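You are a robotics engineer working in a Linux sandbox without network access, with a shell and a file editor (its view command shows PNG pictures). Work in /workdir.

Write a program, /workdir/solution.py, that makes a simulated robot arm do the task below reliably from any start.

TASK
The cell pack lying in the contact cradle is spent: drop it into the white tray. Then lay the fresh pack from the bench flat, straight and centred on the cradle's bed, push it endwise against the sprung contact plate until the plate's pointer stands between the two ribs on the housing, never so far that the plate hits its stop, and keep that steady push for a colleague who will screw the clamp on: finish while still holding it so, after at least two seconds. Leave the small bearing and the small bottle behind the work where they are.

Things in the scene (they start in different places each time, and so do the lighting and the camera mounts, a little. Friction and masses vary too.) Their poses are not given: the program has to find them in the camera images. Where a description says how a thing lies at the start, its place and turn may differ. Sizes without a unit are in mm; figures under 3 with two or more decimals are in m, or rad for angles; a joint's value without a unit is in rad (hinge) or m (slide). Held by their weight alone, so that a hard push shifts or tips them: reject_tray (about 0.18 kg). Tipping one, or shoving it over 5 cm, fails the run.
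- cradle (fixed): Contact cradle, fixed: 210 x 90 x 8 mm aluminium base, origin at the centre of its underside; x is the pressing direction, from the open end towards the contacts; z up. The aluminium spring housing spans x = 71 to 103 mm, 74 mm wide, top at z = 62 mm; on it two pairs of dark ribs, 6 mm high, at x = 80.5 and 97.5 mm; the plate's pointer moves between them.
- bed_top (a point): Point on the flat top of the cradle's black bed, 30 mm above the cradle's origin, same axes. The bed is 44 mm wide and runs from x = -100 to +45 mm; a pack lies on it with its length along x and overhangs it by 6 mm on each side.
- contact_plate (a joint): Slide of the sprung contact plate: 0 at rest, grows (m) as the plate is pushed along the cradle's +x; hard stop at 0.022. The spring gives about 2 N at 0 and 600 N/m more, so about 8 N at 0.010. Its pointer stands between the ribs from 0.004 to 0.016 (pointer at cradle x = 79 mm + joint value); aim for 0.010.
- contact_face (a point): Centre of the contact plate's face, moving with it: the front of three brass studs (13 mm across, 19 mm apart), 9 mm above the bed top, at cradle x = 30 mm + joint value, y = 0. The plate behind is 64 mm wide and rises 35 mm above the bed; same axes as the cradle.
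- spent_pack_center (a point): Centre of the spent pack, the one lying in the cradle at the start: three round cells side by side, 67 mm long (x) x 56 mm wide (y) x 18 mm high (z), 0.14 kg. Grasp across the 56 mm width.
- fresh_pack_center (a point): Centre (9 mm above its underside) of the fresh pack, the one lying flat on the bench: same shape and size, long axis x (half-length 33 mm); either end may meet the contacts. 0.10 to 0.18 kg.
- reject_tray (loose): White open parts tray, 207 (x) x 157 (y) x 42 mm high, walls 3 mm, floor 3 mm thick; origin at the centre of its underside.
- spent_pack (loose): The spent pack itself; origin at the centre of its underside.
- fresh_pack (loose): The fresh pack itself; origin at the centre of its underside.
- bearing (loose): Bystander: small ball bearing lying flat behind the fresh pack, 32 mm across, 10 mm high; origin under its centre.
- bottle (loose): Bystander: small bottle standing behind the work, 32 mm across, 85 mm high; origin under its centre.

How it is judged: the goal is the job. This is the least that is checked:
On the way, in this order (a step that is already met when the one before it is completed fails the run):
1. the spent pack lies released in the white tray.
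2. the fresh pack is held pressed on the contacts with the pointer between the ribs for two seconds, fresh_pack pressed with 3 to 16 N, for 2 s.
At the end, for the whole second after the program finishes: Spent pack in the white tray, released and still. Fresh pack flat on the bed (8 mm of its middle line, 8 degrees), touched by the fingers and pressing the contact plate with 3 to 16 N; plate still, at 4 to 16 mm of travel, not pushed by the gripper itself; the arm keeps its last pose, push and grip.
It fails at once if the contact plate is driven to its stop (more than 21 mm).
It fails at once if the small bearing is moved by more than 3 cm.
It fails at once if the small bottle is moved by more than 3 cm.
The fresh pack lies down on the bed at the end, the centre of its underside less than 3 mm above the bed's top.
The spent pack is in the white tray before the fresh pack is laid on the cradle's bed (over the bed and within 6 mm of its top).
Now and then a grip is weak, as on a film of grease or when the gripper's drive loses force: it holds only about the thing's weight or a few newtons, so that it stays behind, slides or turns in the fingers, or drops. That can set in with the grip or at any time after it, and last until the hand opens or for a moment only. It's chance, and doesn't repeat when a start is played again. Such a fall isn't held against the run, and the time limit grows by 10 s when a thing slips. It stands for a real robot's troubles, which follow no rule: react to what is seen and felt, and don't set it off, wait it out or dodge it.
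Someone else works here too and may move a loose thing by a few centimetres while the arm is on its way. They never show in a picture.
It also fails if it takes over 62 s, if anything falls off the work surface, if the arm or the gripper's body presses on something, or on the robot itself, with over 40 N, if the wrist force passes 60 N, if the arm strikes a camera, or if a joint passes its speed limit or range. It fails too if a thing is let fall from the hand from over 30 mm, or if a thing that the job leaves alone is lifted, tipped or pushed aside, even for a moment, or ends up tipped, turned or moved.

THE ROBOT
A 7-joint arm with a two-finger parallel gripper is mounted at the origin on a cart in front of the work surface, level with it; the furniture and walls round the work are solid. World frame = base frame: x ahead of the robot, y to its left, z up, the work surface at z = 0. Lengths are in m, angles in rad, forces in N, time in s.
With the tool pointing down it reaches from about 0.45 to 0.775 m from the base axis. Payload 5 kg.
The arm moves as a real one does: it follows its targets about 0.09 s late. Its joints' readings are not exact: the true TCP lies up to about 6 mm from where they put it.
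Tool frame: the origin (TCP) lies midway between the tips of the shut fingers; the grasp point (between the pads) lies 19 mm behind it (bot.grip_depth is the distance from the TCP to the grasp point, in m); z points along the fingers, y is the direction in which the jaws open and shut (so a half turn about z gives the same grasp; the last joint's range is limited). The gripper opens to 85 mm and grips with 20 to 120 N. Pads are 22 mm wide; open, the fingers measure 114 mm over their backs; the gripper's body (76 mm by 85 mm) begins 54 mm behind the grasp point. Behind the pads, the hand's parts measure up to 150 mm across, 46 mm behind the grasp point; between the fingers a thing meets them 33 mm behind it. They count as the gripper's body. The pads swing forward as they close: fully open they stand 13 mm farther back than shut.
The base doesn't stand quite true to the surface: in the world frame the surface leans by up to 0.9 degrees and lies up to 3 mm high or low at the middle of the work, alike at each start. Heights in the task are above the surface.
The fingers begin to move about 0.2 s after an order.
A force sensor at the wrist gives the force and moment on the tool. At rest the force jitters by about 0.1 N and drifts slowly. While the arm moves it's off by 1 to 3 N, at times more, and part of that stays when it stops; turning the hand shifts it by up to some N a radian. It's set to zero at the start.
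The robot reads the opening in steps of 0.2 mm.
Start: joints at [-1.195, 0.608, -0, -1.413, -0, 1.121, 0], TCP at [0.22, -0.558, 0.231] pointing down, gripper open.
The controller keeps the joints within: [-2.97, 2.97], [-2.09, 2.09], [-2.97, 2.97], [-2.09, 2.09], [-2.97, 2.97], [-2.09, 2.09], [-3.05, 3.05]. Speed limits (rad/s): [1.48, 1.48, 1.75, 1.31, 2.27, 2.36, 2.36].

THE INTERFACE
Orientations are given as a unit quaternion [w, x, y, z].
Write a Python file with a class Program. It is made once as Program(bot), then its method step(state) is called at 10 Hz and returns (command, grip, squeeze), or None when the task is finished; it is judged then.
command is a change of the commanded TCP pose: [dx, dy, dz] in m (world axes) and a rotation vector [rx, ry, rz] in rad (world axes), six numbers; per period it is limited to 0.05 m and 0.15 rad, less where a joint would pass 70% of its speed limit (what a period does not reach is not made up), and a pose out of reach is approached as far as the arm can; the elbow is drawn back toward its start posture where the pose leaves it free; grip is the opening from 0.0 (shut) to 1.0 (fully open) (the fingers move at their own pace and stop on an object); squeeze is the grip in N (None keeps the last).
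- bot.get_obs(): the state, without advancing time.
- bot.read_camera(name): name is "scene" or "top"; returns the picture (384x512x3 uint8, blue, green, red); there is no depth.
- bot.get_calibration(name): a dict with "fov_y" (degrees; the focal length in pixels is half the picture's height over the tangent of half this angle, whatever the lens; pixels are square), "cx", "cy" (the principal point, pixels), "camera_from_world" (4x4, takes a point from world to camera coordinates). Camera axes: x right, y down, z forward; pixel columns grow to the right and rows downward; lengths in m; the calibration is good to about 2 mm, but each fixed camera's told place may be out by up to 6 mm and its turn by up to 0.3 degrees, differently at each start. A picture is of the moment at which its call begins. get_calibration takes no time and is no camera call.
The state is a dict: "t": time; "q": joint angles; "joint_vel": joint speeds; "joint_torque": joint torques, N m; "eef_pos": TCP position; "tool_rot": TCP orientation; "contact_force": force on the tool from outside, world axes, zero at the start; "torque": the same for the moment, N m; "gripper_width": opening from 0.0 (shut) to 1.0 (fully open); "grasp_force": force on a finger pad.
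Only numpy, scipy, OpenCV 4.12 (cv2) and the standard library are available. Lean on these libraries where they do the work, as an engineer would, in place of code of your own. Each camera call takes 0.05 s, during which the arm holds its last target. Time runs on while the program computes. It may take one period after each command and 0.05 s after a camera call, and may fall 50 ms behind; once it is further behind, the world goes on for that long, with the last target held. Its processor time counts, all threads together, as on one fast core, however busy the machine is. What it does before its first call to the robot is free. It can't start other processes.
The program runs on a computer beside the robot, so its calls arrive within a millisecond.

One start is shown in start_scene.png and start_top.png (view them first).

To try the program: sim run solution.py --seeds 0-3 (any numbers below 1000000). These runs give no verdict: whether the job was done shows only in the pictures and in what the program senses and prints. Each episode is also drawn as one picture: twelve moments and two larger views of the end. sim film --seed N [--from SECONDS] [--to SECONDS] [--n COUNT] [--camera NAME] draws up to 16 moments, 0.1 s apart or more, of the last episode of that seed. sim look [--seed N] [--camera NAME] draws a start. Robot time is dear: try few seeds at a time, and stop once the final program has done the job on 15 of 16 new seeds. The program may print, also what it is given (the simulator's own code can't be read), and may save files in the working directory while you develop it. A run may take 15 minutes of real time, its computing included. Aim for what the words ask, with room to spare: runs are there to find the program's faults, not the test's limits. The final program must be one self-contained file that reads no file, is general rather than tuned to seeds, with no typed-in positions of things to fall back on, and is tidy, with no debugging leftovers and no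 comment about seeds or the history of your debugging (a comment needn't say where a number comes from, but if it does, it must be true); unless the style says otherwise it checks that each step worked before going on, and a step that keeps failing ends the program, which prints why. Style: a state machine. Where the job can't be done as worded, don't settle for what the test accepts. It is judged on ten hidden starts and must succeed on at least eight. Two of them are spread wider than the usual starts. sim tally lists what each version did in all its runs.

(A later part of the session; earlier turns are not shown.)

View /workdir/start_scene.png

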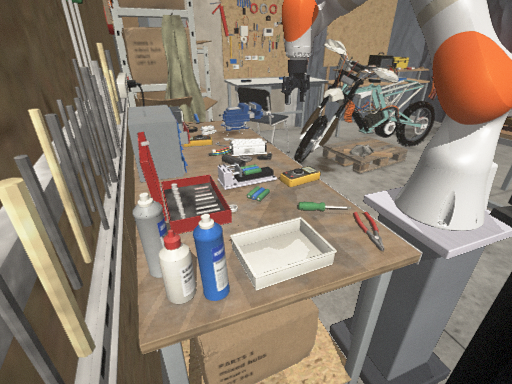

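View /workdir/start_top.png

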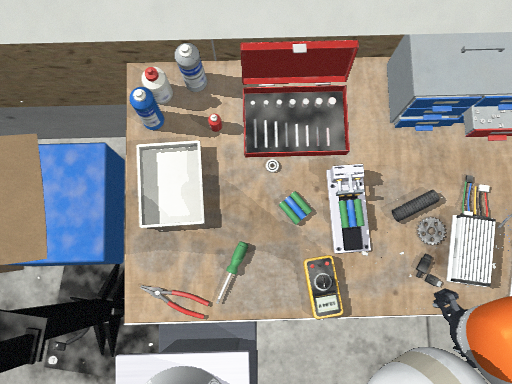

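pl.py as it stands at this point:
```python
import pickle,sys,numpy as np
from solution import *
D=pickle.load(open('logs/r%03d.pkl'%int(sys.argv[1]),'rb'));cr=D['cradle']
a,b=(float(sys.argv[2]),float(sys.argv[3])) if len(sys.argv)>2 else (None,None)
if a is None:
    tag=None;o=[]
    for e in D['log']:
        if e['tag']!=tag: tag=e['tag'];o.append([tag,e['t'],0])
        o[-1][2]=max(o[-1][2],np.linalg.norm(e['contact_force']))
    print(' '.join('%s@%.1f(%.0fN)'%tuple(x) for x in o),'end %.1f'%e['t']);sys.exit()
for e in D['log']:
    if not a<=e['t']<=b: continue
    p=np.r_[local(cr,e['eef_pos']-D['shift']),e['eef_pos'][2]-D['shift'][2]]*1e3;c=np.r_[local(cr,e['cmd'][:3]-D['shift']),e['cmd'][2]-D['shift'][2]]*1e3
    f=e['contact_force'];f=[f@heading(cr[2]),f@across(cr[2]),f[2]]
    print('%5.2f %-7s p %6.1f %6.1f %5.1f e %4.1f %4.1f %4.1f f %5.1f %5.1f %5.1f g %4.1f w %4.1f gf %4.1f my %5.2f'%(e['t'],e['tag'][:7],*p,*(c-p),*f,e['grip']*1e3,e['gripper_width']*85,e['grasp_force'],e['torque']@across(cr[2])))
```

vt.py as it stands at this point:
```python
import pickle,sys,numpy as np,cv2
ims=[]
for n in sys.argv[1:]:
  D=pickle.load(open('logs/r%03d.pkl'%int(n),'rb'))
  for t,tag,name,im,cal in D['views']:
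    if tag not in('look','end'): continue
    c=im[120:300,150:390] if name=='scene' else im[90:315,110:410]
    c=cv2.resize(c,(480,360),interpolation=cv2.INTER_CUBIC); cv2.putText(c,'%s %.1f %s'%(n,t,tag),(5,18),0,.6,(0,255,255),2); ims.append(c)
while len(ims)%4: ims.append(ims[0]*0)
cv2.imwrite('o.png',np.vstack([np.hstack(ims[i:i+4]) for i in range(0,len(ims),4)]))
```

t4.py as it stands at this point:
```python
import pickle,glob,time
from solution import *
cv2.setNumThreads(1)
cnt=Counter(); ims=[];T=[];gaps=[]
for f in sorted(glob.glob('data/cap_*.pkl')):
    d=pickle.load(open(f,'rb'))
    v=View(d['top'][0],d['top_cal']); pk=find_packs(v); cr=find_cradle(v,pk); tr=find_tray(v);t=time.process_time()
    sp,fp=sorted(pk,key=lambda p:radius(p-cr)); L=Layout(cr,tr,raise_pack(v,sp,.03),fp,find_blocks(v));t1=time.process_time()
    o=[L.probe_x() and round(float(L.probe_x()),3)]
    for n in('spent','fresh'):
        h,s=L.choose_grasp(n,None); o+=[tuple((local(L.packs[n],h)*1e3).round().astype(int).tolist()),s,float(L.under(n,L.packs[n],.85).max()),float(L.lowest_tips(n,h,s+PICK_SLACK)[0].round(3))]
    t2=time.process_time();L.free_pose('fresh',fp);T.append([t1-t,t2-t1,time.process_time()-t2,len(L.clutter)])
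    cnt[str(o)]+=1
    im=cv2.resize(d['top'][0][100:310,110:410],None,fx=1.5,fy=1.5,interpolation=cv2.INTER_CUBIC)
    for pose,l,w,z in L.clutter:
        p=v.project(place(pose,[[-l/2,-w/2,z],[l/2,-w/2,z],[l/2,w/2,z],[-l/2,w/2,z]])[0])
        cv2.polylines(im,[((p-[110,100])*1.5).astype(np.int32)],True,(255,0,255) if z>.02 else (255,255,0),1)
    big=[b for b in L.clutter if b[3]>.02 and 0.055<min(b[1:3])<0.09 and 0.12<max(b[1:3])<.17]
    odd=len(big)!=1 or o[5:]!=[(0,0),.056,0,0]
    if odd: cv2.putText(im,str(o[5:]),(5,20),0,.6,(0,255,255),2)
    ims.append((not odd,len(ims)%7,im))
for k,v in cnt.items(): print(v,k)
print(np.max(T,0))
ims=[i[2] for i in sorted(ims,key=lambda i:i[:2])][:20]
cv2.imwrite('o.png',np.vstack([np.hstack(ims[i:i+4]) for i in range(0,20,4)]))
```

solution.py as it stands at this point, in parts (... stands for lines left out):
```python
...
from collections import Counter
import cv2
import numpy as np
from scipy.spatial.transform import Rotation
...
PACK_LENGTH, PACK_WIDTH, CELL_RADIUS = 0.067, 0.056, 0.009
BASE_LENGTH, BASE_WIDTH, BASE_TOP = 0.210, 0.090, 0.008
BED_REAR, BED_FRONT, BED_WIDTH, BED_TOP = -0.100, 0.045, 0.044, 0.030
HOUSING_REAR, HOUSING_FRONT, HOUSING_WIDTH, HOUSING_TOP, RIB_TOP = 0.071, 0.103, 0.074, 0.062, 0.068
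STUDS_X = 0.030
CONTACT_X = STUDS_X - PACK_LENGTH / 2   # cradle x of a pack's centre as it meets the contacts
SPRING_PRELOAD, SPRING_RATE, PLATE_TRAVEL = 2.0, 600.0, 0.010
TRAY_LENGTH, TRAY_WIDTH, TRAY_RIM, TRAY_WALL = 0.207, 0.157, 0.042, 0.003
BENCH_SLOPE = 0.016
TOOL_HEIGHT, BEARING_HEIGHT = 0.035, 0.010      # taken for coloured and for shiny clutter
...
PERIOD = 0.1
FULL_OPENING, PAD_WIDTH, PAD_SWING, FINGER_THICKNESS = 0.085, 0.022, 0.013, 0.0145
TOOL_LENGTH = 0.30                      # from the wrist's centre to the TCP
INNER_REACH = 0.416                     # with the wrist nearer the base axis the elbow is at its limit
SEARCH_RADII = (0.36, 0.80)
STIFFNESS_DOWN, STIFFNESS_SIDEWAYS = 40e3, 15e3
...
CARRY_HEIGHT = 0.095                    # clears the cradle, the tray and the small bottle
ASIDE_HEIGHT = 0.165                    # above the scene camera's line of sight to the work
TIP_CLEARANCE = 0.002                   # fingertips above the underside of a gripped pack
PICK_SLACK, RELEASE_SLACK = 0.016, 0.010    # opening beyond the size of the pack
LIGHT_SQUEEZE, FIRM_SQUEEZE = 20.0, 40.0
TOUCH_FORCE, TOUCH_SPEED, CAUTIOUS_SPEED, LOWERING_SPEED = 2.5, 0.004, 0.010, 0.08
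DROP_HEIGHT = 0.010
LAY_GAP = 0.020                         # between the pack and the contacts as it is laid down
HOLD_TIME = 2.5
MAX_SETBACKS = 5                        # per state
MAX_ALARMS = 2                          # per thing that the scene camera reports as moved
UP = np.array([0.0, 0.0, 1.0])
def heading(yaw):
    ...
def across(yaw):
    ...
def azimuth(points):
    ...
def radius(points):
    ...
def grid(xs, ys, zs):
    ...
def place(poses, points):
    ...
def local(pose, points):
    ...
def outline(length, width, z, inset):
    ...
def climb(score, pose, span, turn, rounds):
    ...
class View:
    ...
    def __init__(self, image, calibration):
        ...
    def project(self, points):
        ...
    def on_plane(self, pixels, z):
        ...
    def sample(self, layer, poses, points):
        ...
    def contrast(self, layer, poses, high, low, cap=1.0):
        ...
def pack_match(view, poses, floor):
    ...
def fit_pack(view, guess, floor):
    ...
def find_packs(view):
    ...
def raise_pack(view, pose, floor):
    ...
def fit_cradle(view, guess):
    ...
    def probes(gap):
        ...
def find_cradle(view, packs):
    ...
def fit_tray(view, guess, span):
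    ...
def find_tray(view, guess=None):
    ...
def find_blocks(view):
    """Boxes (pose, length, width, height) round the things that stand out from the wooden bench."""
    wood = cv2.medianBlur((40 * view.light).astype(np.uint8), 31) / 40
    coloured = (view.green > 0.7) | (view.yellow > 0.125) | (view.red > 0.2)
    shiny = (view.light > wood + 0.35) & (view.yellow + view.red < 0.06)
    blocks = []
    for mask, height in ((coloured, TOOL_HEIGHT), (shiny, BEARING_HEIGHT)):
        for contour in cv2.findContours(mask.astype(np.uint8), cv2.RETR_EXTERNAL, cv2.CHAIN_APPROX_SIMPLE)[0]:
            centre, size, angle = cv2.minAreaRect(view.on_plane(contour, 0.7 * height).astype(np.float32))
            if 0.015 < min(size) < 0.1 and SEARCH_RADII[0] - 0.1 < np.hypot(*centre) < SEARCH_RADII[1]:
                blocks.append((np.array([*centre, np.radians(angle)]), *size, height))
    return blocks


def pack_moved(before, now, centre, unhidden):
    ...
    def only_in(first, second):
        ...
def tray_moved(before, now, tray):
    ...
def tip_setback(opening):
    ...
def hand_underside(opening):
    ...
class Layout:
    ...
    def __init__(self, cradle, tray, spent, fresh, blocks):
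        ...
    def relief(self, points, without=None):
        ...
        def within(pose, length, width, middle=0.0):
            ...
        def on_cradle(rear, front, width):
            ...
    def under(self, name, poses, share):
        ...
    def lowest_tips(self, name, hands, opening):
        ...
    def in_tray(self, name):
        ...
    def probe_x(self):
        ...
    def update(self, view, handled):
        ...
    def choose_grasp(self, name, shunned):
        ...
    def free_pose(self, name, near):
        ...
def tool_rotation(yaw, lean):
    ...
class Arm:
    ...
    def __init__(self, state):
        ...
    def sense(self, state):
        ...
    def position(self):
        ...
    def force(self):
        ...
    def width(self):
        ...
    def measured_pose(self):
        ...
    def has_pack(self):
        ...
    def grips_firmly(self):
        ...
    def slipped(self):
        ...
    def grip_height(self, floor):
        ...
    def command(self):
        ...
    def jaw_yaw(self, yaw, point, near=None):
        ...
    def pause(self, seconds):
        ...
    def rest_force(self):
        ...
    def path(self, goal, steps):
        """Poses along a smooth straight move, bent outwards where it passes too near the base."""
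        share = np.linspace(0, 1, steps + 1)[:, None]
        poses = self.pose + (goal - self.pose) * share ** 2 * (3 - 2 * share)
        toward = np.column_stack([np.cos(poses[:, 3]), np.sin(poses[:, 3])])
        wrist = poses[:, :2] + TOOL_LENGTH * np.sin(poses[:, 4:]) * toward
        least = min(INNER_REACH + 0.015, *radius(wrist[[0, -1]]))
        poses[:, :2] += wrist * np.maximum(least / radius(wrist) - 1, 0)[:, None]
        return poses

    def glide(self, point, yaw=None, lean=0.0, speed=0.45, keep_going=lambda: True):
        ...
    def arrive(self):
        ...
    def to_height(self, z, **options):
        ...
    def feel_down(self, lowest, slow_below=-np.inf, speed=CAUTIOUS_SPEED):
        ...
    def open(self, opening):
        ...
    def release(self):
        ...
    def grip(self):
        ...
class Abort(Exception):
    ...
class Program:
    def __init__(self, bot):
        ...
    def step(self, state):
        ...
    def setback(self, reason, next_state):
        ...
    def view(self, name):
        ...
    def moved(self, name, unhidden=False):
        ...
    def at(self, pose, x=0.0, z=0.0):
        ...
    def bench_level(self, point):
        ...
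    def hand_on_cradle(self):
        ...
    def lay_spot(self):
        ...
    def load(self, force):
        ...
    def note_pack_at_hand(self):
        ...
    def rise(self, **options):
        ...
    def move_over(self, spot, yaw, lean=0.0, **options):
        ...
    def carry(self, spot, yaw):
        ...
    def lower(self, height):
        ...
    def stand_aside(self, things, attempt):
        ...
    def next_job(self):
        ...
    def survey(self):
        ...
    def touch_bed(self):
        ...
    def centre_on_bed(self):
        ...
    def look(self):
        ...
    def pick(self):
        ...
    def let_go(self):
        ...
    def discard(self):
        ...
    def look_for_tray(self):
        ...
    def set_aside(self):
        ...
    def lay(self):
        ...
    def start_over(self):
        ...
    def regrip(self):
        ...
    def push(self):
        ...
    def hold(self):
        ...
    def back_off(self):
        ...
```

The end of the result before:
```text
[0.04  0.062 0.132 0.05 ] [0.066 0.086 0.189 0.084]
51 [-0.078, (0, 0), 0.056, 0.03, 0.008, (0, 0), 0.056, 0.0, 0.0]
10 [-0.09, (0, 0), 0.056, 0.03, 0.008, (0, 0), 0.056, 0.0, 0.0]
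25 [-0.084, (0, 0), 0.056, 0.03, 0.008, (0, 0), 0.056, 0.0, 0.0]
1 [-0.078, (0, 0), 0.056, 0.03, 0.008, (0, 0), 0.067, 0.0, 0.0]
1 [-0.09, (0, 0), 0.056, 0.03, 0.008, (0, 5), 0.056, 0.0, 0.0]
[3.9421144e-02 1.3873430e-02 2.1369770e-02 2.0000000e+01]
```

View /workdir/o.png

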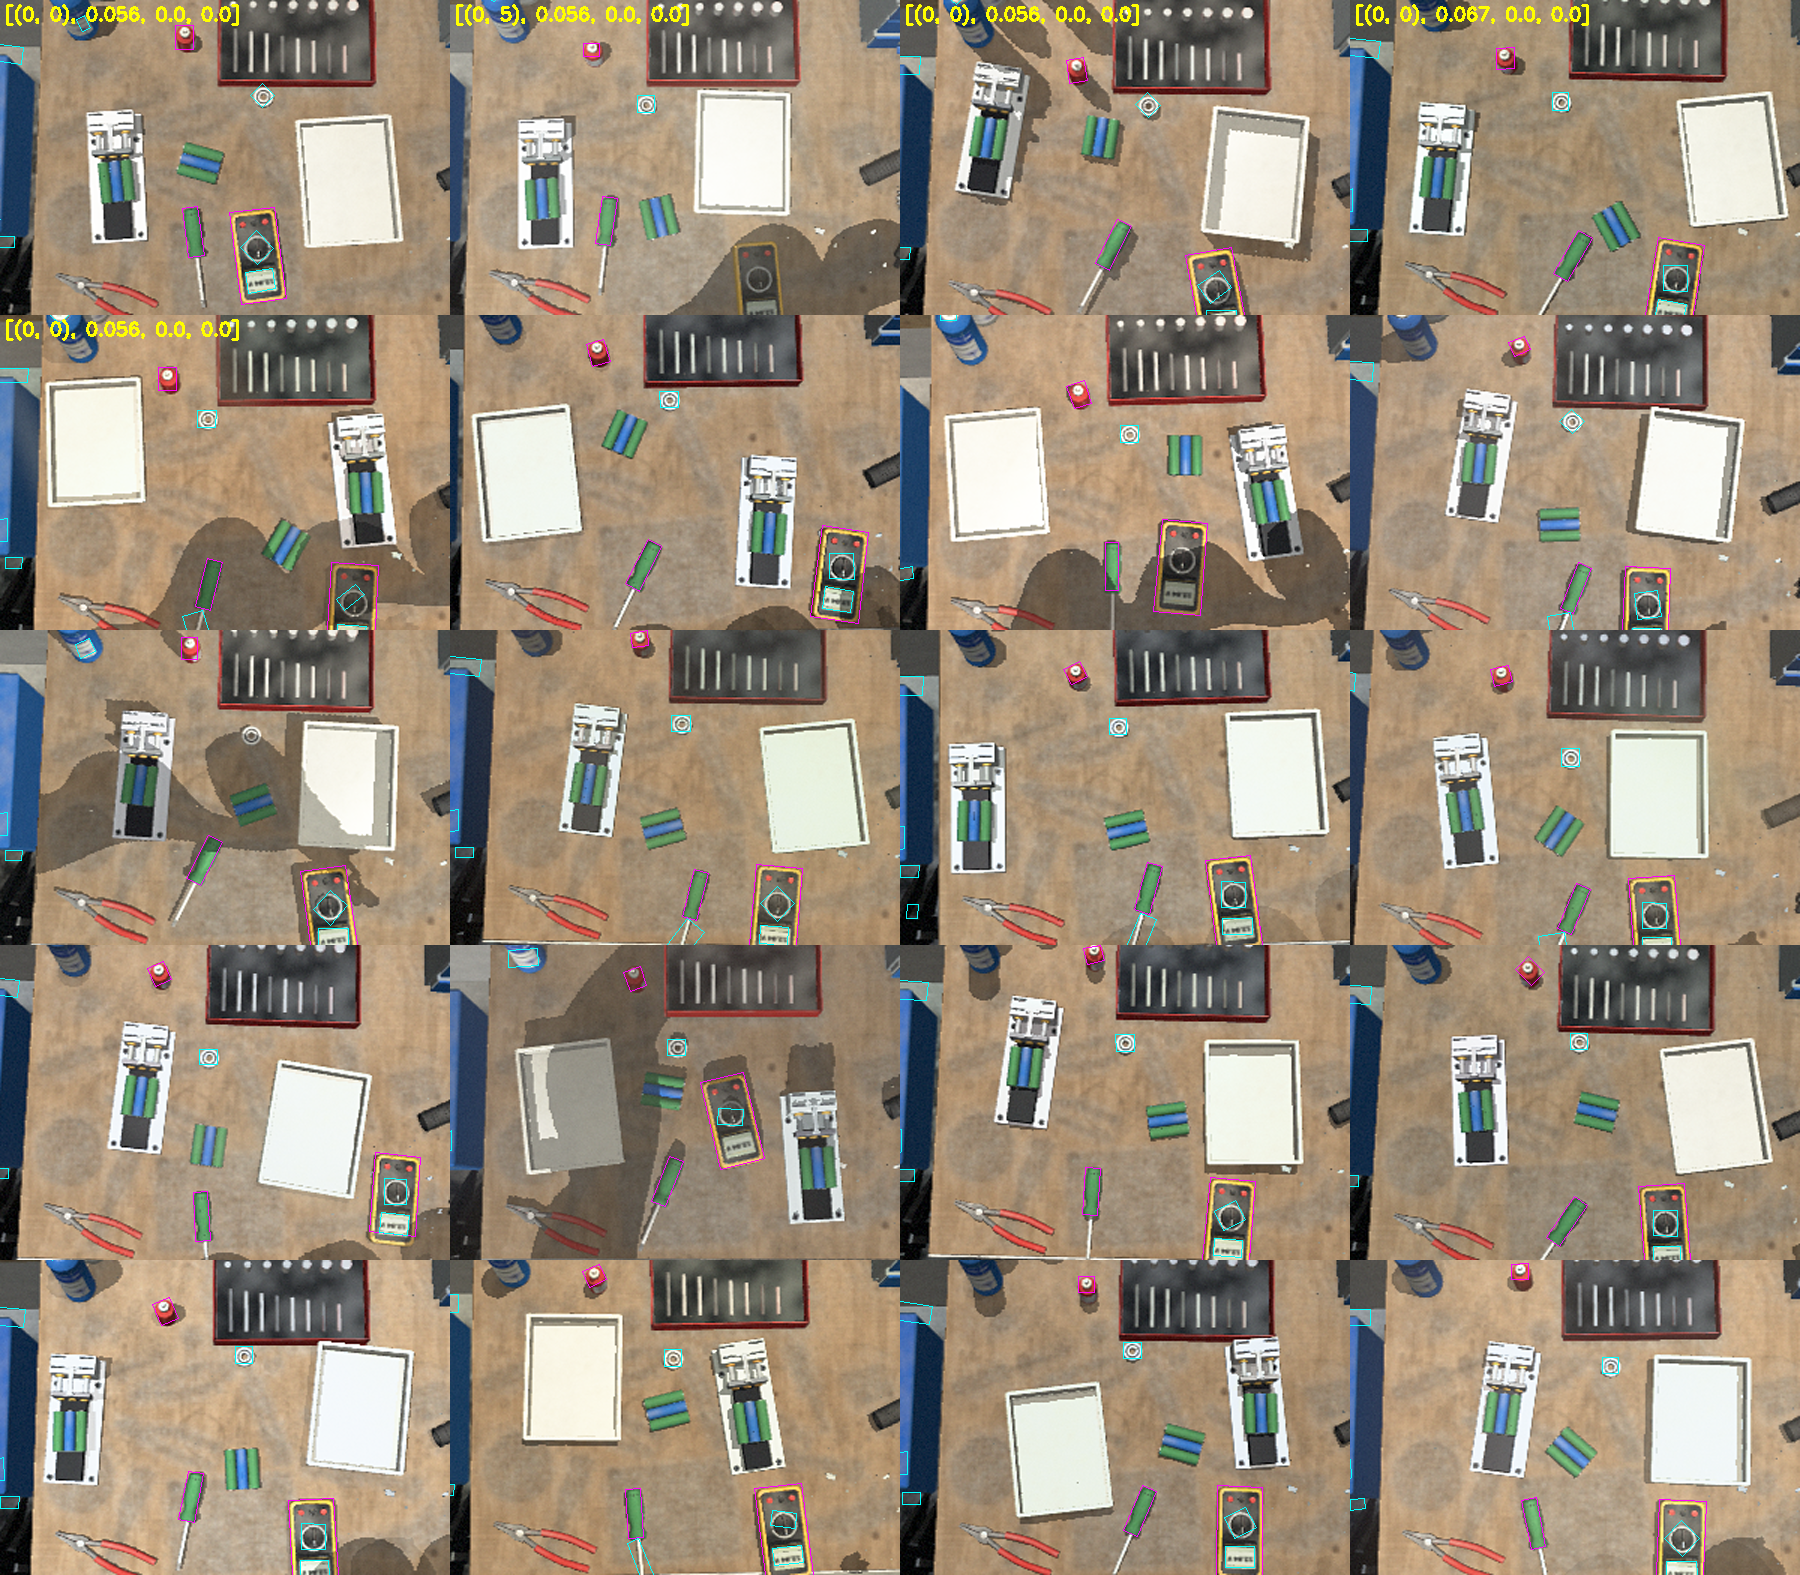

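```bash
cd /workdir; sed -i 's/view.yellow > 0.125/view.yellow > 0.115/; s/least = min(INNER_REACH + 0.015,/least = min(INNER_REACH + 0.04,/' solution.py
sed -i "s/^    cnt\[str(o)\]+=1/    cnt[str(o)]+=1\n    if o[6]!=.056: print('lengthwise',f)/" t4.py; OMP_NUM_THREADS=1 python3 t4.py | tee t4.txt; id=$(grep lengthwise t4.txt | sed 's/.*cap_x//; s/.pkl//'); sd=$(grep -B3 "id $id" cap.txt | grep -o 'seed [0-9]*' | tail -1 | cut -d' ' -f2); echo seed $sd
. ./inj.sh
inj 12 "s.state.__name__=='discard' and abs(local(s.layout.tray,s.arm.position)[1])<0.27"
cat solution.py wrap.py > dev.py; sim run dev.py --seeds $sd
for i in 18 19; do python3 pl.py $i; done;  python3 vt.py 18 19
```

View /workdir/o.png

```bash
cd /workdir; sed -n '/^class Arm/,$p' solution.py
```

```text
lengthwise data/cap_x8c6a2c923.pkl
51 [-0.078, (0, 0), 0.056, 0.03, 0.008, (0, 0), 0.056, 0.0, 0.0]
10 [-0.09, (0, 0), 0.056, 0.03, 0.008, (0, 0), 0.056, 0.0, 0.0]
25 [-0.084, (0, 0), 0.056, 0.03, 0.008, (0, 0), 0.056, 0.0, 0.0]
1 [-0.078, (0, 0), 0.056, 0.03, 0.008, (0, 0), 0.067, 0.0, 0.0]
1 [-0.09, (0, 0), 0.056, 0.03, 0.008, (0, 5), 0.056, 0.0, 0.0]
[ 0.08314107  0.0204482   0.04889397 20.        ]
seed 108
seed 12: ran (54.09 s, 0.59 s of it while the program computed)
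  peaks (forces smoothed over 0.04 s; joint_speed as a share of its limit): {'wrist_N': 14.04, 'joint_speed': 0.56}
  printed:
    /workdir/logs/r018.pkl
    INJECT 13.3
    13.6 s, discard: the pack slipped on the way
    Pushing with 8.5 N at 10.1 mm past the first contact.
    Done: the fresh pack is held on the contacts.
    shift [-0.6 -5.2  2. ] cradle [ 0.41  -0.392  6.178]
seed 108: ran (56.85 s, 0.5 s of it while the program computed)
  peaks (forces smoothed over 0.04 s; joint_speed as a share of its limit): {'wrist_N': 32.65, 'joint_speed': 0.56}; upsets: ['reject_tray was moved 27 mm at 16.6 s']
  printed:
    /workdir/logs/r019.pkl
    17.8 s, discard: the tray has been moved
    37.4 s, set_aside: the fresh pack needs a better grip
    Pushing with 8.5 N at 10.0 mm past the first contact.
    Done: the fresh pack is held on the contacts.
    shift [ 0.2  4.1 -3.4] cradle [ 0.465  0.04  -0.041]
seed 108 drawn, picture: /workdir/pics/film_109_108.png
1 run
survey@0.0(0N) touch_bed@0.6(13N) centre_on_bed@4.7(7N) pick@9.5(6N) discard@12.5(2N) let_go@13.7(3N) look@14.2(3N) pick@15.3(8N) discard@23.7(9N) look@32.7(3N) pick@34.4(10N) lay@41.1(11N) push@46.5(10N) hold@50.3(10N) end 52.7
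survey@0.0(0N) touch_bed@0.6(7N) centre_on_bed@7.5(18N) pick@12.5(9N) discard@15.7(3N) look_for_tray@17.9(3N) discard@19.5(14N) look@24.6(2N) pick@26.8(10N) set_aside@33.0(2N) look@37.5(3N) pick@39.1(9N) lay@44.8(9N) push@49.2(10N) hold@53.1(10N) end 55.5
```

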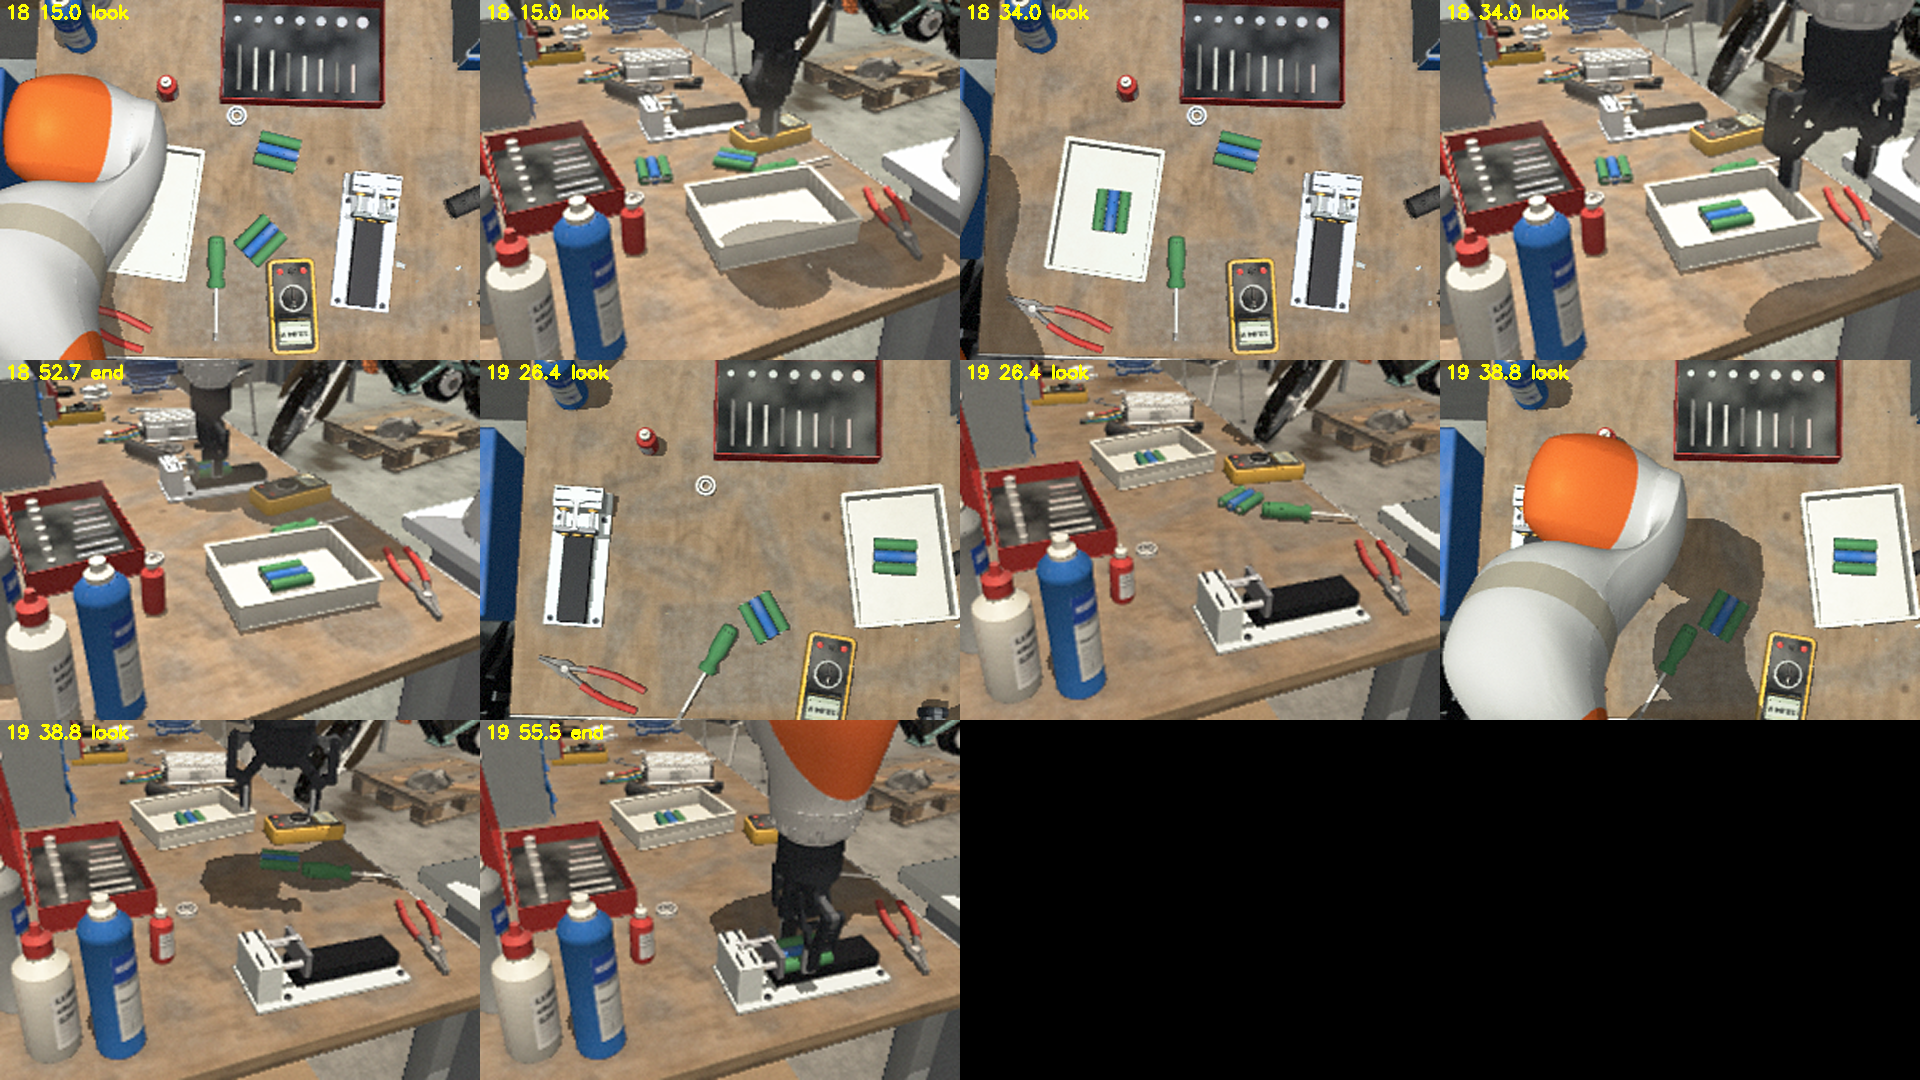

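```text
class Arm:
    """The commanded pose (x, y, z, yaw, lean) and grip, and the motions made with them."""

    def __init__(self, state):
        self.state = state
        self.pose = self.measured_pose()
        self.sent = self.pose.copy()
        self.opening = FULL_OPENING
        self.squeeze = LIGHT_SQUEEZE
        self.span = PACK_WIDTH              # the size of what it grips
        self.held_widths = []               # the opening's readings since the grip was taken

    def sense(self, state):
        self.state = state
        if self.squeeze == FIRM_SQUEEZE:
            self.held_widths.append(self.width)

    @property
    def position(self):
        return np.array(self.state["eef_pos"])

    @property
    def force(self):
        return np.array(self.state["contact_force"])

    @property
    def width(self):
        return self.state["gripper_width"] * FULL_OPENING

    def measured_pose(self):
        yaw, lean, _ = Rotation.from_quat(self.state["tool_rot"], scalar_first=True).as_euler("ZYX")
        return np.array([*self.position, yaw, lean])

    def has_pack(self):
        return -0.007 < self.width - self.span < 0.004

    def grips_firmly(self):
        return self.has_pack() and self.state["grasp_force"] > 0.7 * self.squeeze

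    def slipped(self):
        """Whether the grip has given at any time since the squeeze built up."""
        return len(self.held_widths) > 2 and np.ptp(self.held_widths[2:]) > 0.0005

    def grip_height(self, floor):
        """TCP height for gripping a pack that lies at height floor."""
        return floor + TIP_CLEARANCE - tip_setback(self.span)

    def command(self):
        turn = tool_rotation(*self.pose[3:]) * tool_rotation(*self.sent[3:]).inv()
        change = np.concatenate([self.pose[:3] - self.sent[:3], turn.as_rotvec()])
        self.sent = self.pose.copy()
        return change, self.opening / FULL_OPENING, self.squeeze

    def jaw_yaw(self, yaw, point, near=None):
        """Of the half turns that give the same grasp at a point, the nearest one in the wrist's range."""
        near = self.pose[3] if near is None else near
        options = [o for o in yaw + np.pi * np.arange(-4, 5) if abs(o - azimuth(point)) < 2.4]
        return min(options, key=lambda option: abs(option - near))

    def pause(self, seconds):
        for _ in range(round(seconds / PERIOD)):
            yield

    def rest_force(self):
        """Waits for the arm to stand and returns the mean force on it."""
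        yield
        readings = []
        for _ in range(3):
            yield
            readings.append(self.force)
        return np.mean(readings, axis=0)

    def path(self, goal, steps):
        """Poses along a smooth straight move, bent outwards where it passes too near the base."""
        share = np.linspace(0, 1, steps + 1)[:, None]
        poses = self.pose + (goal - self.pose) * share ** 2 * (3 - 2 * share)
        toward = np.column_stack([np.cos(poses[:, 3]), np.sin(poses[:, 3])])
        wrist = poses[:, :2] + TOOL_LENGTH * np.sin(poses[:, 4:]) * toward
        least = min(INNER_REACH + 0.04, *radius(wrist[[0, -1]]))
        poses[:, :2] += wrist * np.maximum(least / radius(wrist) - 1, 0)[:, None]
        return poses

    def glide(self, point, yaw=None, lean=0.0, speed=0.45, keep_going=lambda: True):
        """Moves through free space. Returns False if keep_going gave out on the way."""
        goal = np.array([*point, self.pose[3] if yaw is None else yaw, lean])
        trial = self.path(goal, 40)
        # Each coordinate over the speed that its joints allow.
        rates = np.abs(np.diff([azimuth(trial) / 0.92, radius(trial) / 0.2, trial[:, 2] / 0.25, trial[:, 3] / 1.4,
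                                (trial[:, 3] - azimuth(trial)) / 1.5, trial[:, 4] / 0.5]))
        travel = np.linalg.norm(np.diff(trial[:, :3], axis=0), axis=1) / speed
        steps = max(2, int(np.ceil(40 * max(rates.max(), travel.max()) / PERIOD)))
        for self.pose in self.path(goal, steps)[1:]:
            yield
            if not keep_going():
                return False
        return True

    def arrive(self):
        """Lets the arm catch up in free space and makes up for any motion the controller cut short."""
        yield from self.pause(0.2)
        goal, reached = self.pose.copy(), self.measured_pose()
        reached[3] = goal[3] + (reached[3] - goal[3] + np.pi) % (2 * np.pi) - np.pi
        if np.linalg.norm(goal[:3] - reached[:3]) > 0.001 or np.abs(goal[3:] - reached[3:]).max() > 0.01:
            self.pose, self.sent = reached, reached.copy()
            yield from self.glide(goal[:3], *goal[3:])
            yield from self.pause(0.2)

    def to_height(self, z, **options):
        return (yield from self.glide([*self.pose[:2], z], lean=self.pose[4], **options))

    def feel_down(self, lowest, slow_below=-np.inf, speed=CAUTIOUS_SPEED):
        """Lowers the hand until it touches, eases off and returns the TCP height of the touch.

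        It creeps below slow_below, where a touch is expected. Returns None if it gets to lowest freely.
        """
        yield from self.pause(0.2)
        readings = [self.force[2]]
        while self.pose[2] > lowest:
            step = PERIOD * (TOUCH_SPEED if self.pose[2] < slow_below else speed)
            self.pose[2] = max(lowest, self.pose[2] - step)
            yield
            push = self.force[2] - np.median(readings[-8:])
            if push > TOUCH_FORCE:
                height = self.position[2] + 0.5 * push / STIFFNESS_DOWN
                self.pose[2] = height + 0.001
                yield
                return height
            readings.append(self.force[2])
        return None

    def open(self, opening):
        """Opens the fingers and waits for them."""
        self.opening = min(opening, FULL_OPENING)
        for _ in range(12):
            yield
            if self.width > self.opening - 0.002:
                break

    def release(self):
        yield from self.open(self.span + RELEASE_SLACK)

    def grip(self):
        """Closes the fingers, twice if need be. Returns whether they hold the pack firmly."""
        for _ in range(2):
            self.opening, self.squeeze = 0.0, LIGHT_SQUEEZE
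            yield from self.pause(0.3)
            for _ in range(4):
                was_firm = self.grips_firmly()
                yield
                if was_firm and self.grips_firmly():
                    self.squeeze, self.held_widths = FIRM_SQUEEZE, []
                    return True
            yield from self.open(self.span + PICK_SLACK)
        return False


class Abort(Exception):
    """The job cannot be finished."""


class Program:
    def __init__(self, bot):
        self.bot = bot
        self.arm = None
        self.state = self.survey
        self.running = self.state()
        self.setbacks, self.alarms = Counter(), Counter()
        self.layout = None
        self.scene = None                   # the scene view from when the layout was last seen
        self.shift = np.zeros(3)            # from the top camera's coordinates to the arm's
        self.bed_felt = False
        self.levels = []                    # points of the bench's surface known from touch
        self.wanted = "spent"               # the pack being dealt with
        self.fresh_home = None              # where the fresh pack lay at first
        self.failed_span = None             # the size of the grip that failed last
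        self.askew = False                  # the held pack is tilted or gripped by its ends
        self.dropped_at = None              # where the arm let the spent pack go
        self.lay_height = None              # TCP height at which the held pack lies on the bed
        self.zero = None                    # force reading with the pack held just clear of everything

    def step(self, state):
        if self.arm is None:
            self.arm = Arm(state)
        self.arm.sense(state)
        while self.state is not None:
            try:
                next(self.running)
                return self.arm.command()
            except StopIteration as finished:
                self.state = finished.value
                self.running = self.state and self.state()
            except Abort as reason:
                print(f"Stopped: {reason}")
                self.state = None
        return None

    # Helpers

    def setback(self, reason, next_state):
        """Counts a failure of the current state and gives up once there are too many."""
        name = self.state.__name__
        self.setbacks[name] += 1
        if self.setbacks[name] > MAX_SETBACKS:
            raise Abort(f"{name} keeps failing: {reason}")
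        print(f"{self.arm.state['t']:.1f} s, {name}: {reason}")
        return next_state

    def view(self, name):
        return View(self.bot.read_camera(name), self.bot.get_calibration(name))

    def moved(self, name, unhidden=False):
        """Whether the scene camera shows the tray or a pack away from where the layout has it."""
        if self.alarms[name] >= MAX_ALARMS:
            return False
        if name == "tray":
            alarm = tray_moved(self.scene, self.view("scene"), self.layout.tray)
        else:
            centre = [*self.layout.packs[name][:2], self.layout.floors[name] + CELL_RADIUS]
            alarm = pack_moved(self.scene, self.view("scene"), centre, unhidden)
        self.alarms[name] += int(alarm)
        return alarm

    def at(self, pose, x=0.0, z=0.0):
        """A point on the middle line of a seen thing, in the arm's coordinates."""
        return place(pose, [x, 0.0, z])[0, 0] + self.shift

    def bench_level(self, point):
        """The bench's height under a point, from the nearest touch, and how far that may be out."""
        if not self.levels:
            return 0.0, 0.008
        nearest = min(self.levels, key=lambda level: radius(level - point))
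        return nearest[2], 0.001 + BENCH_SLOPE * radius(nearest - point)

    def hand_on_cradle(self):
        return local(self.layout.cradle, self.arm.position - self.shift)

    def lay_spot(self):
        """Where the fresh pack's underside goes on the bed: short of the contacts and within reach."""
        cradle = self.layout.cradle
        short = max(INNER_REACH - radius(self.at(cradle, CONTACT_X - LAY_GAP)), 0)
        return self.at(cradle, CONTACT_X - LAY_GAP + min(short, LAY_GAP / 2), BED_TOP)

    def load(self, force):
        """The push on the contacts that a force reading stands for."""
        return (self.zero - force) @ heading(self.layout.cradle[2])

    def note_pack_at_hand(self):
        self.layout.packs[self.wanted] = np.array([*(self.arm.position - self.shift)[:2], self.arm.pose[3]])

    def rise(self, **options):
        """Goes up to the carrying height. Returns False if that was broken off."""
        height = CARRY_HEIGHT + self.shift[2]
        if self.arm.pose[2] > height - 0.002:
            return True
        return (yield from self.arm.to_height(height, **options))

    def move_over(self, spot, yaw, lean=0.0, **options):
        """Goes to the carrying height above a spot. Returns False if that was broken off."""
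        if not (yield from self.arm.glide([*spot[:2], CARRY_HEIGHT + self.shift[2]], yaw, lean, **options)):
            return False
        yield from self.arm.arrive()
        return True

    def carry(self, spot, yaw):
        return (yield from self.move_over(spot, yaw, keep_going=self.arm.has_pack))

    def lower(self, height):
        """Lowers the held pack, less far if it may hang low. Returns False if it is lost or hits something."""
        arm, start = self.arm, self.arm.force[2]
        return (yield from arm.to_height(height + 0.012 * arm.slipped(), speed=LOWERING_SPEED,
                                         keep_going=lambda: arm.has_pack() and arm.force[2] - start < 8))

    def stand_aside(self, things, attempt):
        """Swings the arm out of the top camera's line of sight, to the other side on each new attempt."""
        bearings = [azimuth(thing) for thing in things]
        margin = 0.40 + 0.04 * attempt
        sides = sorted([max(bearings) + margin, min(bearings) - margin],
                       key=lambda side: abs(side - azimuth(self.arm.pose) - 0.05))
        side = sides[attempt % 2]
        yield from self.rise()
        yaw = np.clip(self.arm.pose[3], side - 2.4, side + 2.4)
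        yield from self.arm.glide(0.48 * heading(side) + ASIDE_HEIGHT * UP, yaw)
        yield

    def next_job(self):
        return self.pick if self.bed_felt or self.layout.probe_x() is None else self.touch_bed

    # States

    def survey(self):
        """Finds everything from the start pose."""
        yield
        top, self.scene = self.view("top"), self.view("scene")
        packs = find_packs(top)[:2]
        cradle, tray = find_cradle(top, packs), find_tray(top)
        if len(packs) < 2 or cradle is None or tray is None:
            yield from self.arm.glide(self.arm.pose[:3] + 0.02 * UP)
            return self.setback("cannot see the cradle, the tray and two packs", self.survey)
        spent, self.fresh_home = sorted(packs, key=lambda pack: radius(pack - cradle))
        self.layout = Layout(cradle, tray, raise_pack(top, spent, BED_TOP), self.fresh_home, find_blocks(top))
        return self.next_job()

    def touch_bed(self):
        """Finds the height of the bed's open end with the shut fingers."""
        arm, cradle = self.arm, self.layout.cradle
        spot = self.at(cradle, self.layout.probe_x() + 0.005 * self.setbacks["touch_bed"], BED_TOP)
        # Leaning the hand keeps the wrist within reach; a corner of the fingertips then touches first.
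        lean = np.arcsin(max(INNER_REACH + 0.012 - radius(spot), 0) / TOOL_LENGTH)
        expected = spot[2] + PAD_WIDTH / 2 * np.sin(lean)
        arm.opening = 0.0
        yield from self.move_over(spot, arm.jaw_yaw(cradle[2], spot, azimuth(spot)), lean)
        if self.moved("spent"):
            return self.setback("the spent pack has been moved", self.look)
        yield from arm.to_height(expected + 0.009)
        height = yield from arm.feel_down(expected - 0.012, np.inf)
        if height is None:
            yield from self.rise()
            return self.setback("the fingers did not meet the bed", self.touch_bed)
        self.shift[2] += height - expected
        self.levels.append(np.append(spot[:2], self.shift[2]))
        return self.centre_on_bed

    def centre_on_bed(self):
        """Finds the bed's middle line by closing the fingers on its flanks while the arm gives way."""
        arm, side = self.arm, across(self.layout.cradle[2])
        yield from arm.open(0.082)
        yield from arm.to_height(arm.pose[2] - 0.018, speed=0.05)
        zero = yield from arm.rest_force()
        push = 0.0
        while abs(push) < TOUCH_FORCE and arm.opening > BED_WIDTH - 0.004:
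            arm.opening -= 0.002
            yield
            push = (arm.force - zero) @ side
        arm.pose[:3] += side * np.sign(push) * max(arm.width - BED_WIDTH, 0) / 2
        arm.opening = min(arm.opening, BED_WIDTH + 0.006)
        for _ in range(16):
            arm.opening = max(arm.opening - 0.002, BED_WIDTH - 0.004)
            yield
            push = (arm.force - zero) @ side
            if abs(arm.width - BED_WIDTH) < 0.002 and arm.state["grasp_force"] > 1 and abs(push) < 8:
                self.shift += side * self.hand_on_cradle()[1]
                self.bed_felt = True
                break
            arm.pose[:3] += side * 0.5 * push / STIFFNESS_SIDEWAYS
        yield from arm.open(PACK_WIDTH + PICK_SLACK)
        yield from self.rise()
        if not self.bed_felt:
            return self.setback("the fingers did not close on the bed", self.touch_bed)
        return self.pick

    def look(self):
        """Sees from above where the packs and the tray are now, and whether the spent pack is in it."""
        layout = self.layout
        yield from self.stand_aside([layout.packs["fresh"], layout.packs[self.wanted]], self.setbacks["look"])
        top, self.scene = self.view("top"), self.view("scene")
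        seen = layout.update(top, self.wanted)
        if self.wanted == "spent" and "spent" in seen and layout.in_tray("spent"):
            if self.dropped_at is not None:
                # The jaws centred the pack along the cradle's x, which ties down that axis too.
                along = heading(layout.cradle[2])
                error = (self.dropped_at - self.at(layout.packs["spent"])) @ along
                if abs(error) < 0.016:
                    self.shift += along * error
            self.wanted = "fresh"
        self.dropped_at = None
        if self.wanted not in seen:
            return self.setback(f"the {self.wanted} pack is out of sight", self.look)
        return self.next_job()

    def pick(self):
        """Grips the wanted pack and lifts it."""
        arm, layout, name = self.arm, self.layout, self.wanted
        hand, arm.span = layout.choose_grasp(name, self.failed_span)
        arm.opening = arm.span + PICK_SLACK
        floor = layout.floors[name]
        prop = layout.under(name, layout.packs[name], 0.85).max()
        stop = layout.lowest_tips(name, hand, arm.opening)[0]
        self.askew = prop > floor + 0.002 or arm.span != PACK_WIDTH
        spot = self.at(hand)
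        bench, doubt = self.bench_level(spot)
        level = bench - tip_setback(arm.opening)    # TCP height with the tips on the bench

        yield from self.move_over(spot, arm.jaw_yaw(hand[2], spot, (arm.pose[3] + azimuth(spot)) / 2))
        if self.moved(name, unhidden=floor < BED_TOP):
            return self.setback(f"the {name} pack has been moved", self.look)
        yield from arm.to_height(level + max(prop + 2 * CELL_RADIUS, stop) + doubt + 0.002)
        if self.moved(name):
            return self.setback(f"the {name} pack has been moved", self.look)

        overhangs = stop < floor - CELL_RADIUS
        if overhangs or (stop <= floor and doubt < TIP_CLEARANCE):
            speed = CAUTIOUS_SPEED * (2 if overhangs and self.bed_felt and not self.askew else 1)
            touch = yield from arm.feel_down(arm.grip_height(bench + floor), speed=speed)
        else:
            touch = yield from arm.feel_down(level + floor - 0.012, level + max(floor, stop) + doubt + 0.001)
        if touch is not None:
            if stop == 0 and abs(touch - level) < doubt + 0.001:
                self.levels.append(np.append(spot[:2], bench + touch - level))
            yield from arm.to_height(arm.grip_height(bench + touch - level))
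        if self.moved(name):
            return self.setback(f"the {name} pack has been moved", self.look)
        blocked = touch is not None and touch > level + prop + CELL_RADIUS
        if blocked or not (yield from arm.grip()):
            self.failed_span = arm.span if blocked or self.failed_span is None else None
            return self.setback("the fingers are blocked" if blocked else "no firm grip", self.look)
        self.failed_span = None
        if not (yield from self.rise(keep_going=arm.has_pack)):
            return self.setback("the pack slipped on lifting", self.let_go)
        if name == "spent":
            return self.discard
        return self.set_aside if self.askew or not self.bed_felt else self.lay

    def let_go(self):
        """After a slip: stops, and sets down whatever is still caught between the fingers."""
        arm = self.arm
        self.note_pack_at_hand()
        arm.pose[2] = max(arm.pose[2], arm.position[2] + 0.005)
        arm.squeeze = LIGHT_SQUEEZE
        yield from arm.pause(0.5)
        if arm.width > CELL_RADIUS and arm.state["grasp_force"] > 1:
            yield from arm.feel_down(self.shift[2] - 0.005)
            yield from arm.open(arm.width + RELEASE_SLACK)
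        return self.look

    def discard(self):
        """Carries the spent pack to the tray and lets it go just above the floor."""
        arm = self.arm
        spot = self.at(self.layout.tray, z=TRAY_WALL)
        if not (yield from self.carry(spot, arm.jaw_yaw(self.layout.cradle[2] + np.pi / 2, spot, azimuth(spot)))):
            return self.setback("the pack slipped on the way", self.let_go)
        if self.moved("tray"):
            return self.setback("the tray has been moved", self.look_for_tray)
        resting = arm.grip_height(spot[2])
        if not (yield from self.lower(resting + DROP_HEIGHT + 0.006)):
            return self.setback("the pack slipped over the tray", self.let_go)
        # A tilted pack has farther to fall, so it is taken right down.
        yield from arm.feel_down(resting + (-DROP_HEIGHT if self.askew else DROP_HEIGHT), resting + DROP_HEIGHT)
        self.note_pack_at_hand()
        self.dropped_at = None if self.askew or arm.slipped() else arm.position
        yield from arm.release()
        return self.look

    def look_for_tray(self):
        """Sees from above where the tray is now, with the spent pack in hand."""
        yield from self.stand_aside([self.layout.tray], self.setbacks["look_for_tray"])
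        top, self.scene = self.view("top"), self.view("scene")
        tray = find_tray(top, self.layout.tray)
        if tray is None:
            return self.setback("the tray is out of sight", self.look_for_tray)
        self.layout.tray = tray
        return self.discard

    def set_aside(self):
        """Puts the fresh pack flat on a free patch of bench, where it can be gripped properly."""
        arm = self.arm
        pose = self.layout.free_pose("fresh", self.fresh_home)
        spot = self.at(pose)
        bench, doubt = self.bench_level(spot)
        clear = arm.grip_height(bench) + doubt
        if not ((yield from self.carry(spot, arm.jaw_yaw(pose[2], spot))) and (yield from self.lower(clear + 0.008))):
            return self.setback("the pack slipped on the way", self.let_go)
        yield from arm.feel_down(clear)
        self.note_pack_at_hand()
        yield from arm.release()
        return self.setback("the fresh pack needs a better grip", self.look)

    def lay(self):
        """Carries the fresh pack to the cradle and lowers it until it is felt to lie on the bed."""
        arm, spot = self.arm, self.lay_spot()
        resting = arm.grip_height(spot[2])
        yaw = arm.jaw_yaw(self.layout.cradle[2], spot)
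        if not ((yield from self.carry(spot, yaw)) and (yield from self.lower(resting + 0.010))):
            return self.setback("the pack slipped on the way", self.let_go)
        self.lay_height = yield from arm.feel_down(resting - 0.005, resting + 0.005)
        if self.lay_height is None or not arm.has_pack():
            return self.setback("the pack was not felt on the bed", self.start_over)
        if abs(self.lay_height - resting) > 0.002 or arm.slipped() or not arm.grips_firmly():
            return self.setback("the pack has shifted in the fingers", self.regrip)
        return self.push

    def start_over(self):
        """Leaves the fresh pack on the bed, to be looked at and picked up anew."""
        self.note_pack_at_hand()
        yield from self.arm.release()
        return self.look

    def regrip(self):
        """Lets the fresh pack settle flat on the bed and takes a new grip on it."""
        arm, spot = self.arm, self.lay_spot()
        resting = arm.grip_height(spot[2])
        yield from arm.release()
        if (yield from arm.feel_down(resting)) is not None or not (yield from arm.grip()):
            return self.setback("no firm grip", self.start_over)
        yield from arm.to_height(resting + 0.002)
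        back = self.at(self.layout.cradle, min(self.hand_on_cradle()[0], CONTACT_X - LAY_GAP / 2))
        yield from arm.glide([*back[:2], arm.pose[2]], speed=0.05)
        self.lay_height = yield from arm.feel_down(resting - 0.004, np.inf)
        if self.lay_height is None:
            return self.setback("the pack was not felt on the bed", self.start_over)
        return self.push

    def push(self):
        """Slides the pack up to the contacts and on by the plate's travel."""
        arm, stride = self.arm, 0.001
        arm.pose[2] = self.lay_height + 0.0004
        self.zero = yield from arm.rest_force()
        free, contact = [self.zero] * 3, None
        # The arm trails its target, so it runs on by about a stride after the loop ends.
        while contact is None or self.hand_on_cradle()[0] < contact + PLATE_TRAVEL - 1.5 * stride:
            arm.pose[:3] += stride * heading(self.layout.cradle[2])
            arm.pose[2] += 0.5 * max(arm.force[2] - self.zero[2] - 4.0, 0) / STIFFNESS_DOWN
            yield
            x, load = self.hand_on_cradle()[0], self.load(arm.force)
            if load < 0.65 * SPRING_PRELOAD and (contact is None or x < contact + 3 * stride):
                contact = None
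                free.append(arm.force)
                self.zero = np.median(free[-8:], axis=0)
            elif contact is None:
                contact = x - stride
            if not arm.grips_firmly():
                return self.setback("the grip went weak", self.back_off)
            if contact is None and x > CONTACT_X + 0.014:
                return self.setback("the contacts were not felt", self.back_off)
            if load > SPRING_PRELOAD + 1.4 * PLATE_TRAVEL * SPRING_RATE:
                break
        load = self.load((yield from arm.rest_force()))
        by_force, by_position = (load - SPRING_PRELOAD) / SPRING_RATE, self.hand_on_cradle()[0] - contact
        outcome = f"{load:.1f} N at {by_position * 1000:.1f} mm past the first contact"
        if max(abs(by_force - PLATE_TRAVEL), abs(by_position - PLATE_TRAVEL)) > 0.003:
            return self.setback(f"{outcome} does not fit the spring", self.back_off)
        print(f"Pushing with {outcome}.")
        return self.hold

    def hold(self):
        """Seats the pack, which was eased off the bed to slide, then keeps the push and watches it."""
        arm = self.arm
        while arm.force[2] - self.zero[2] < 4.5 and arm.pose[2] > self.lay_height - 0.0006 and arm.grips_firmly():
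            arm.pose[2] -= 0.00007
            yield
        loads = []
        for _ in range(round(HOLD_TIME / PERIOD)):
            yield
            loads.append(self.load(arm.force))
            recent = np.mean(loads[-3:])
            too_light = recent < SPRING_PRELOAD + 0.6 * PLATE_TRAVEL * SPRING_RATE
            if too_light or recent < np.mean(loads[:4]) - 1.5 or not arm.grips_firmly():
                return self.setback("the pack gave way", self.back_off)
        print("Done: the fresh pack is held on the contacts.")
        return None

    def back_off(self):
        """Lets the plate return gently, then opens the fingers and centres them on the pack again."""
        arm, cradle = self.arm, self.layout.cradle
        arm.pose[2] = max(arm.pose[2], self.lay_height + 0.0006)
        for _ in range(12):
            yield
            if self.load(arm.force) < 0.5 * SPRING_PRELOAD:
                break
            arm.pose[:3] -= 0.0015 * heading(cradle[2])
        if self.setbacks["push"] % 3 == 2 or not arm.has_pack():
            return self.start_over
        yield from arm.release()
        middle = self.at(cradle, min(self.hand_on_cradle()[0], CONTACT_X - 0.002))
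        yield from arm.glide([*middle[:2], arm.pose[2]], speed=0.05)
        return self.regrip
```

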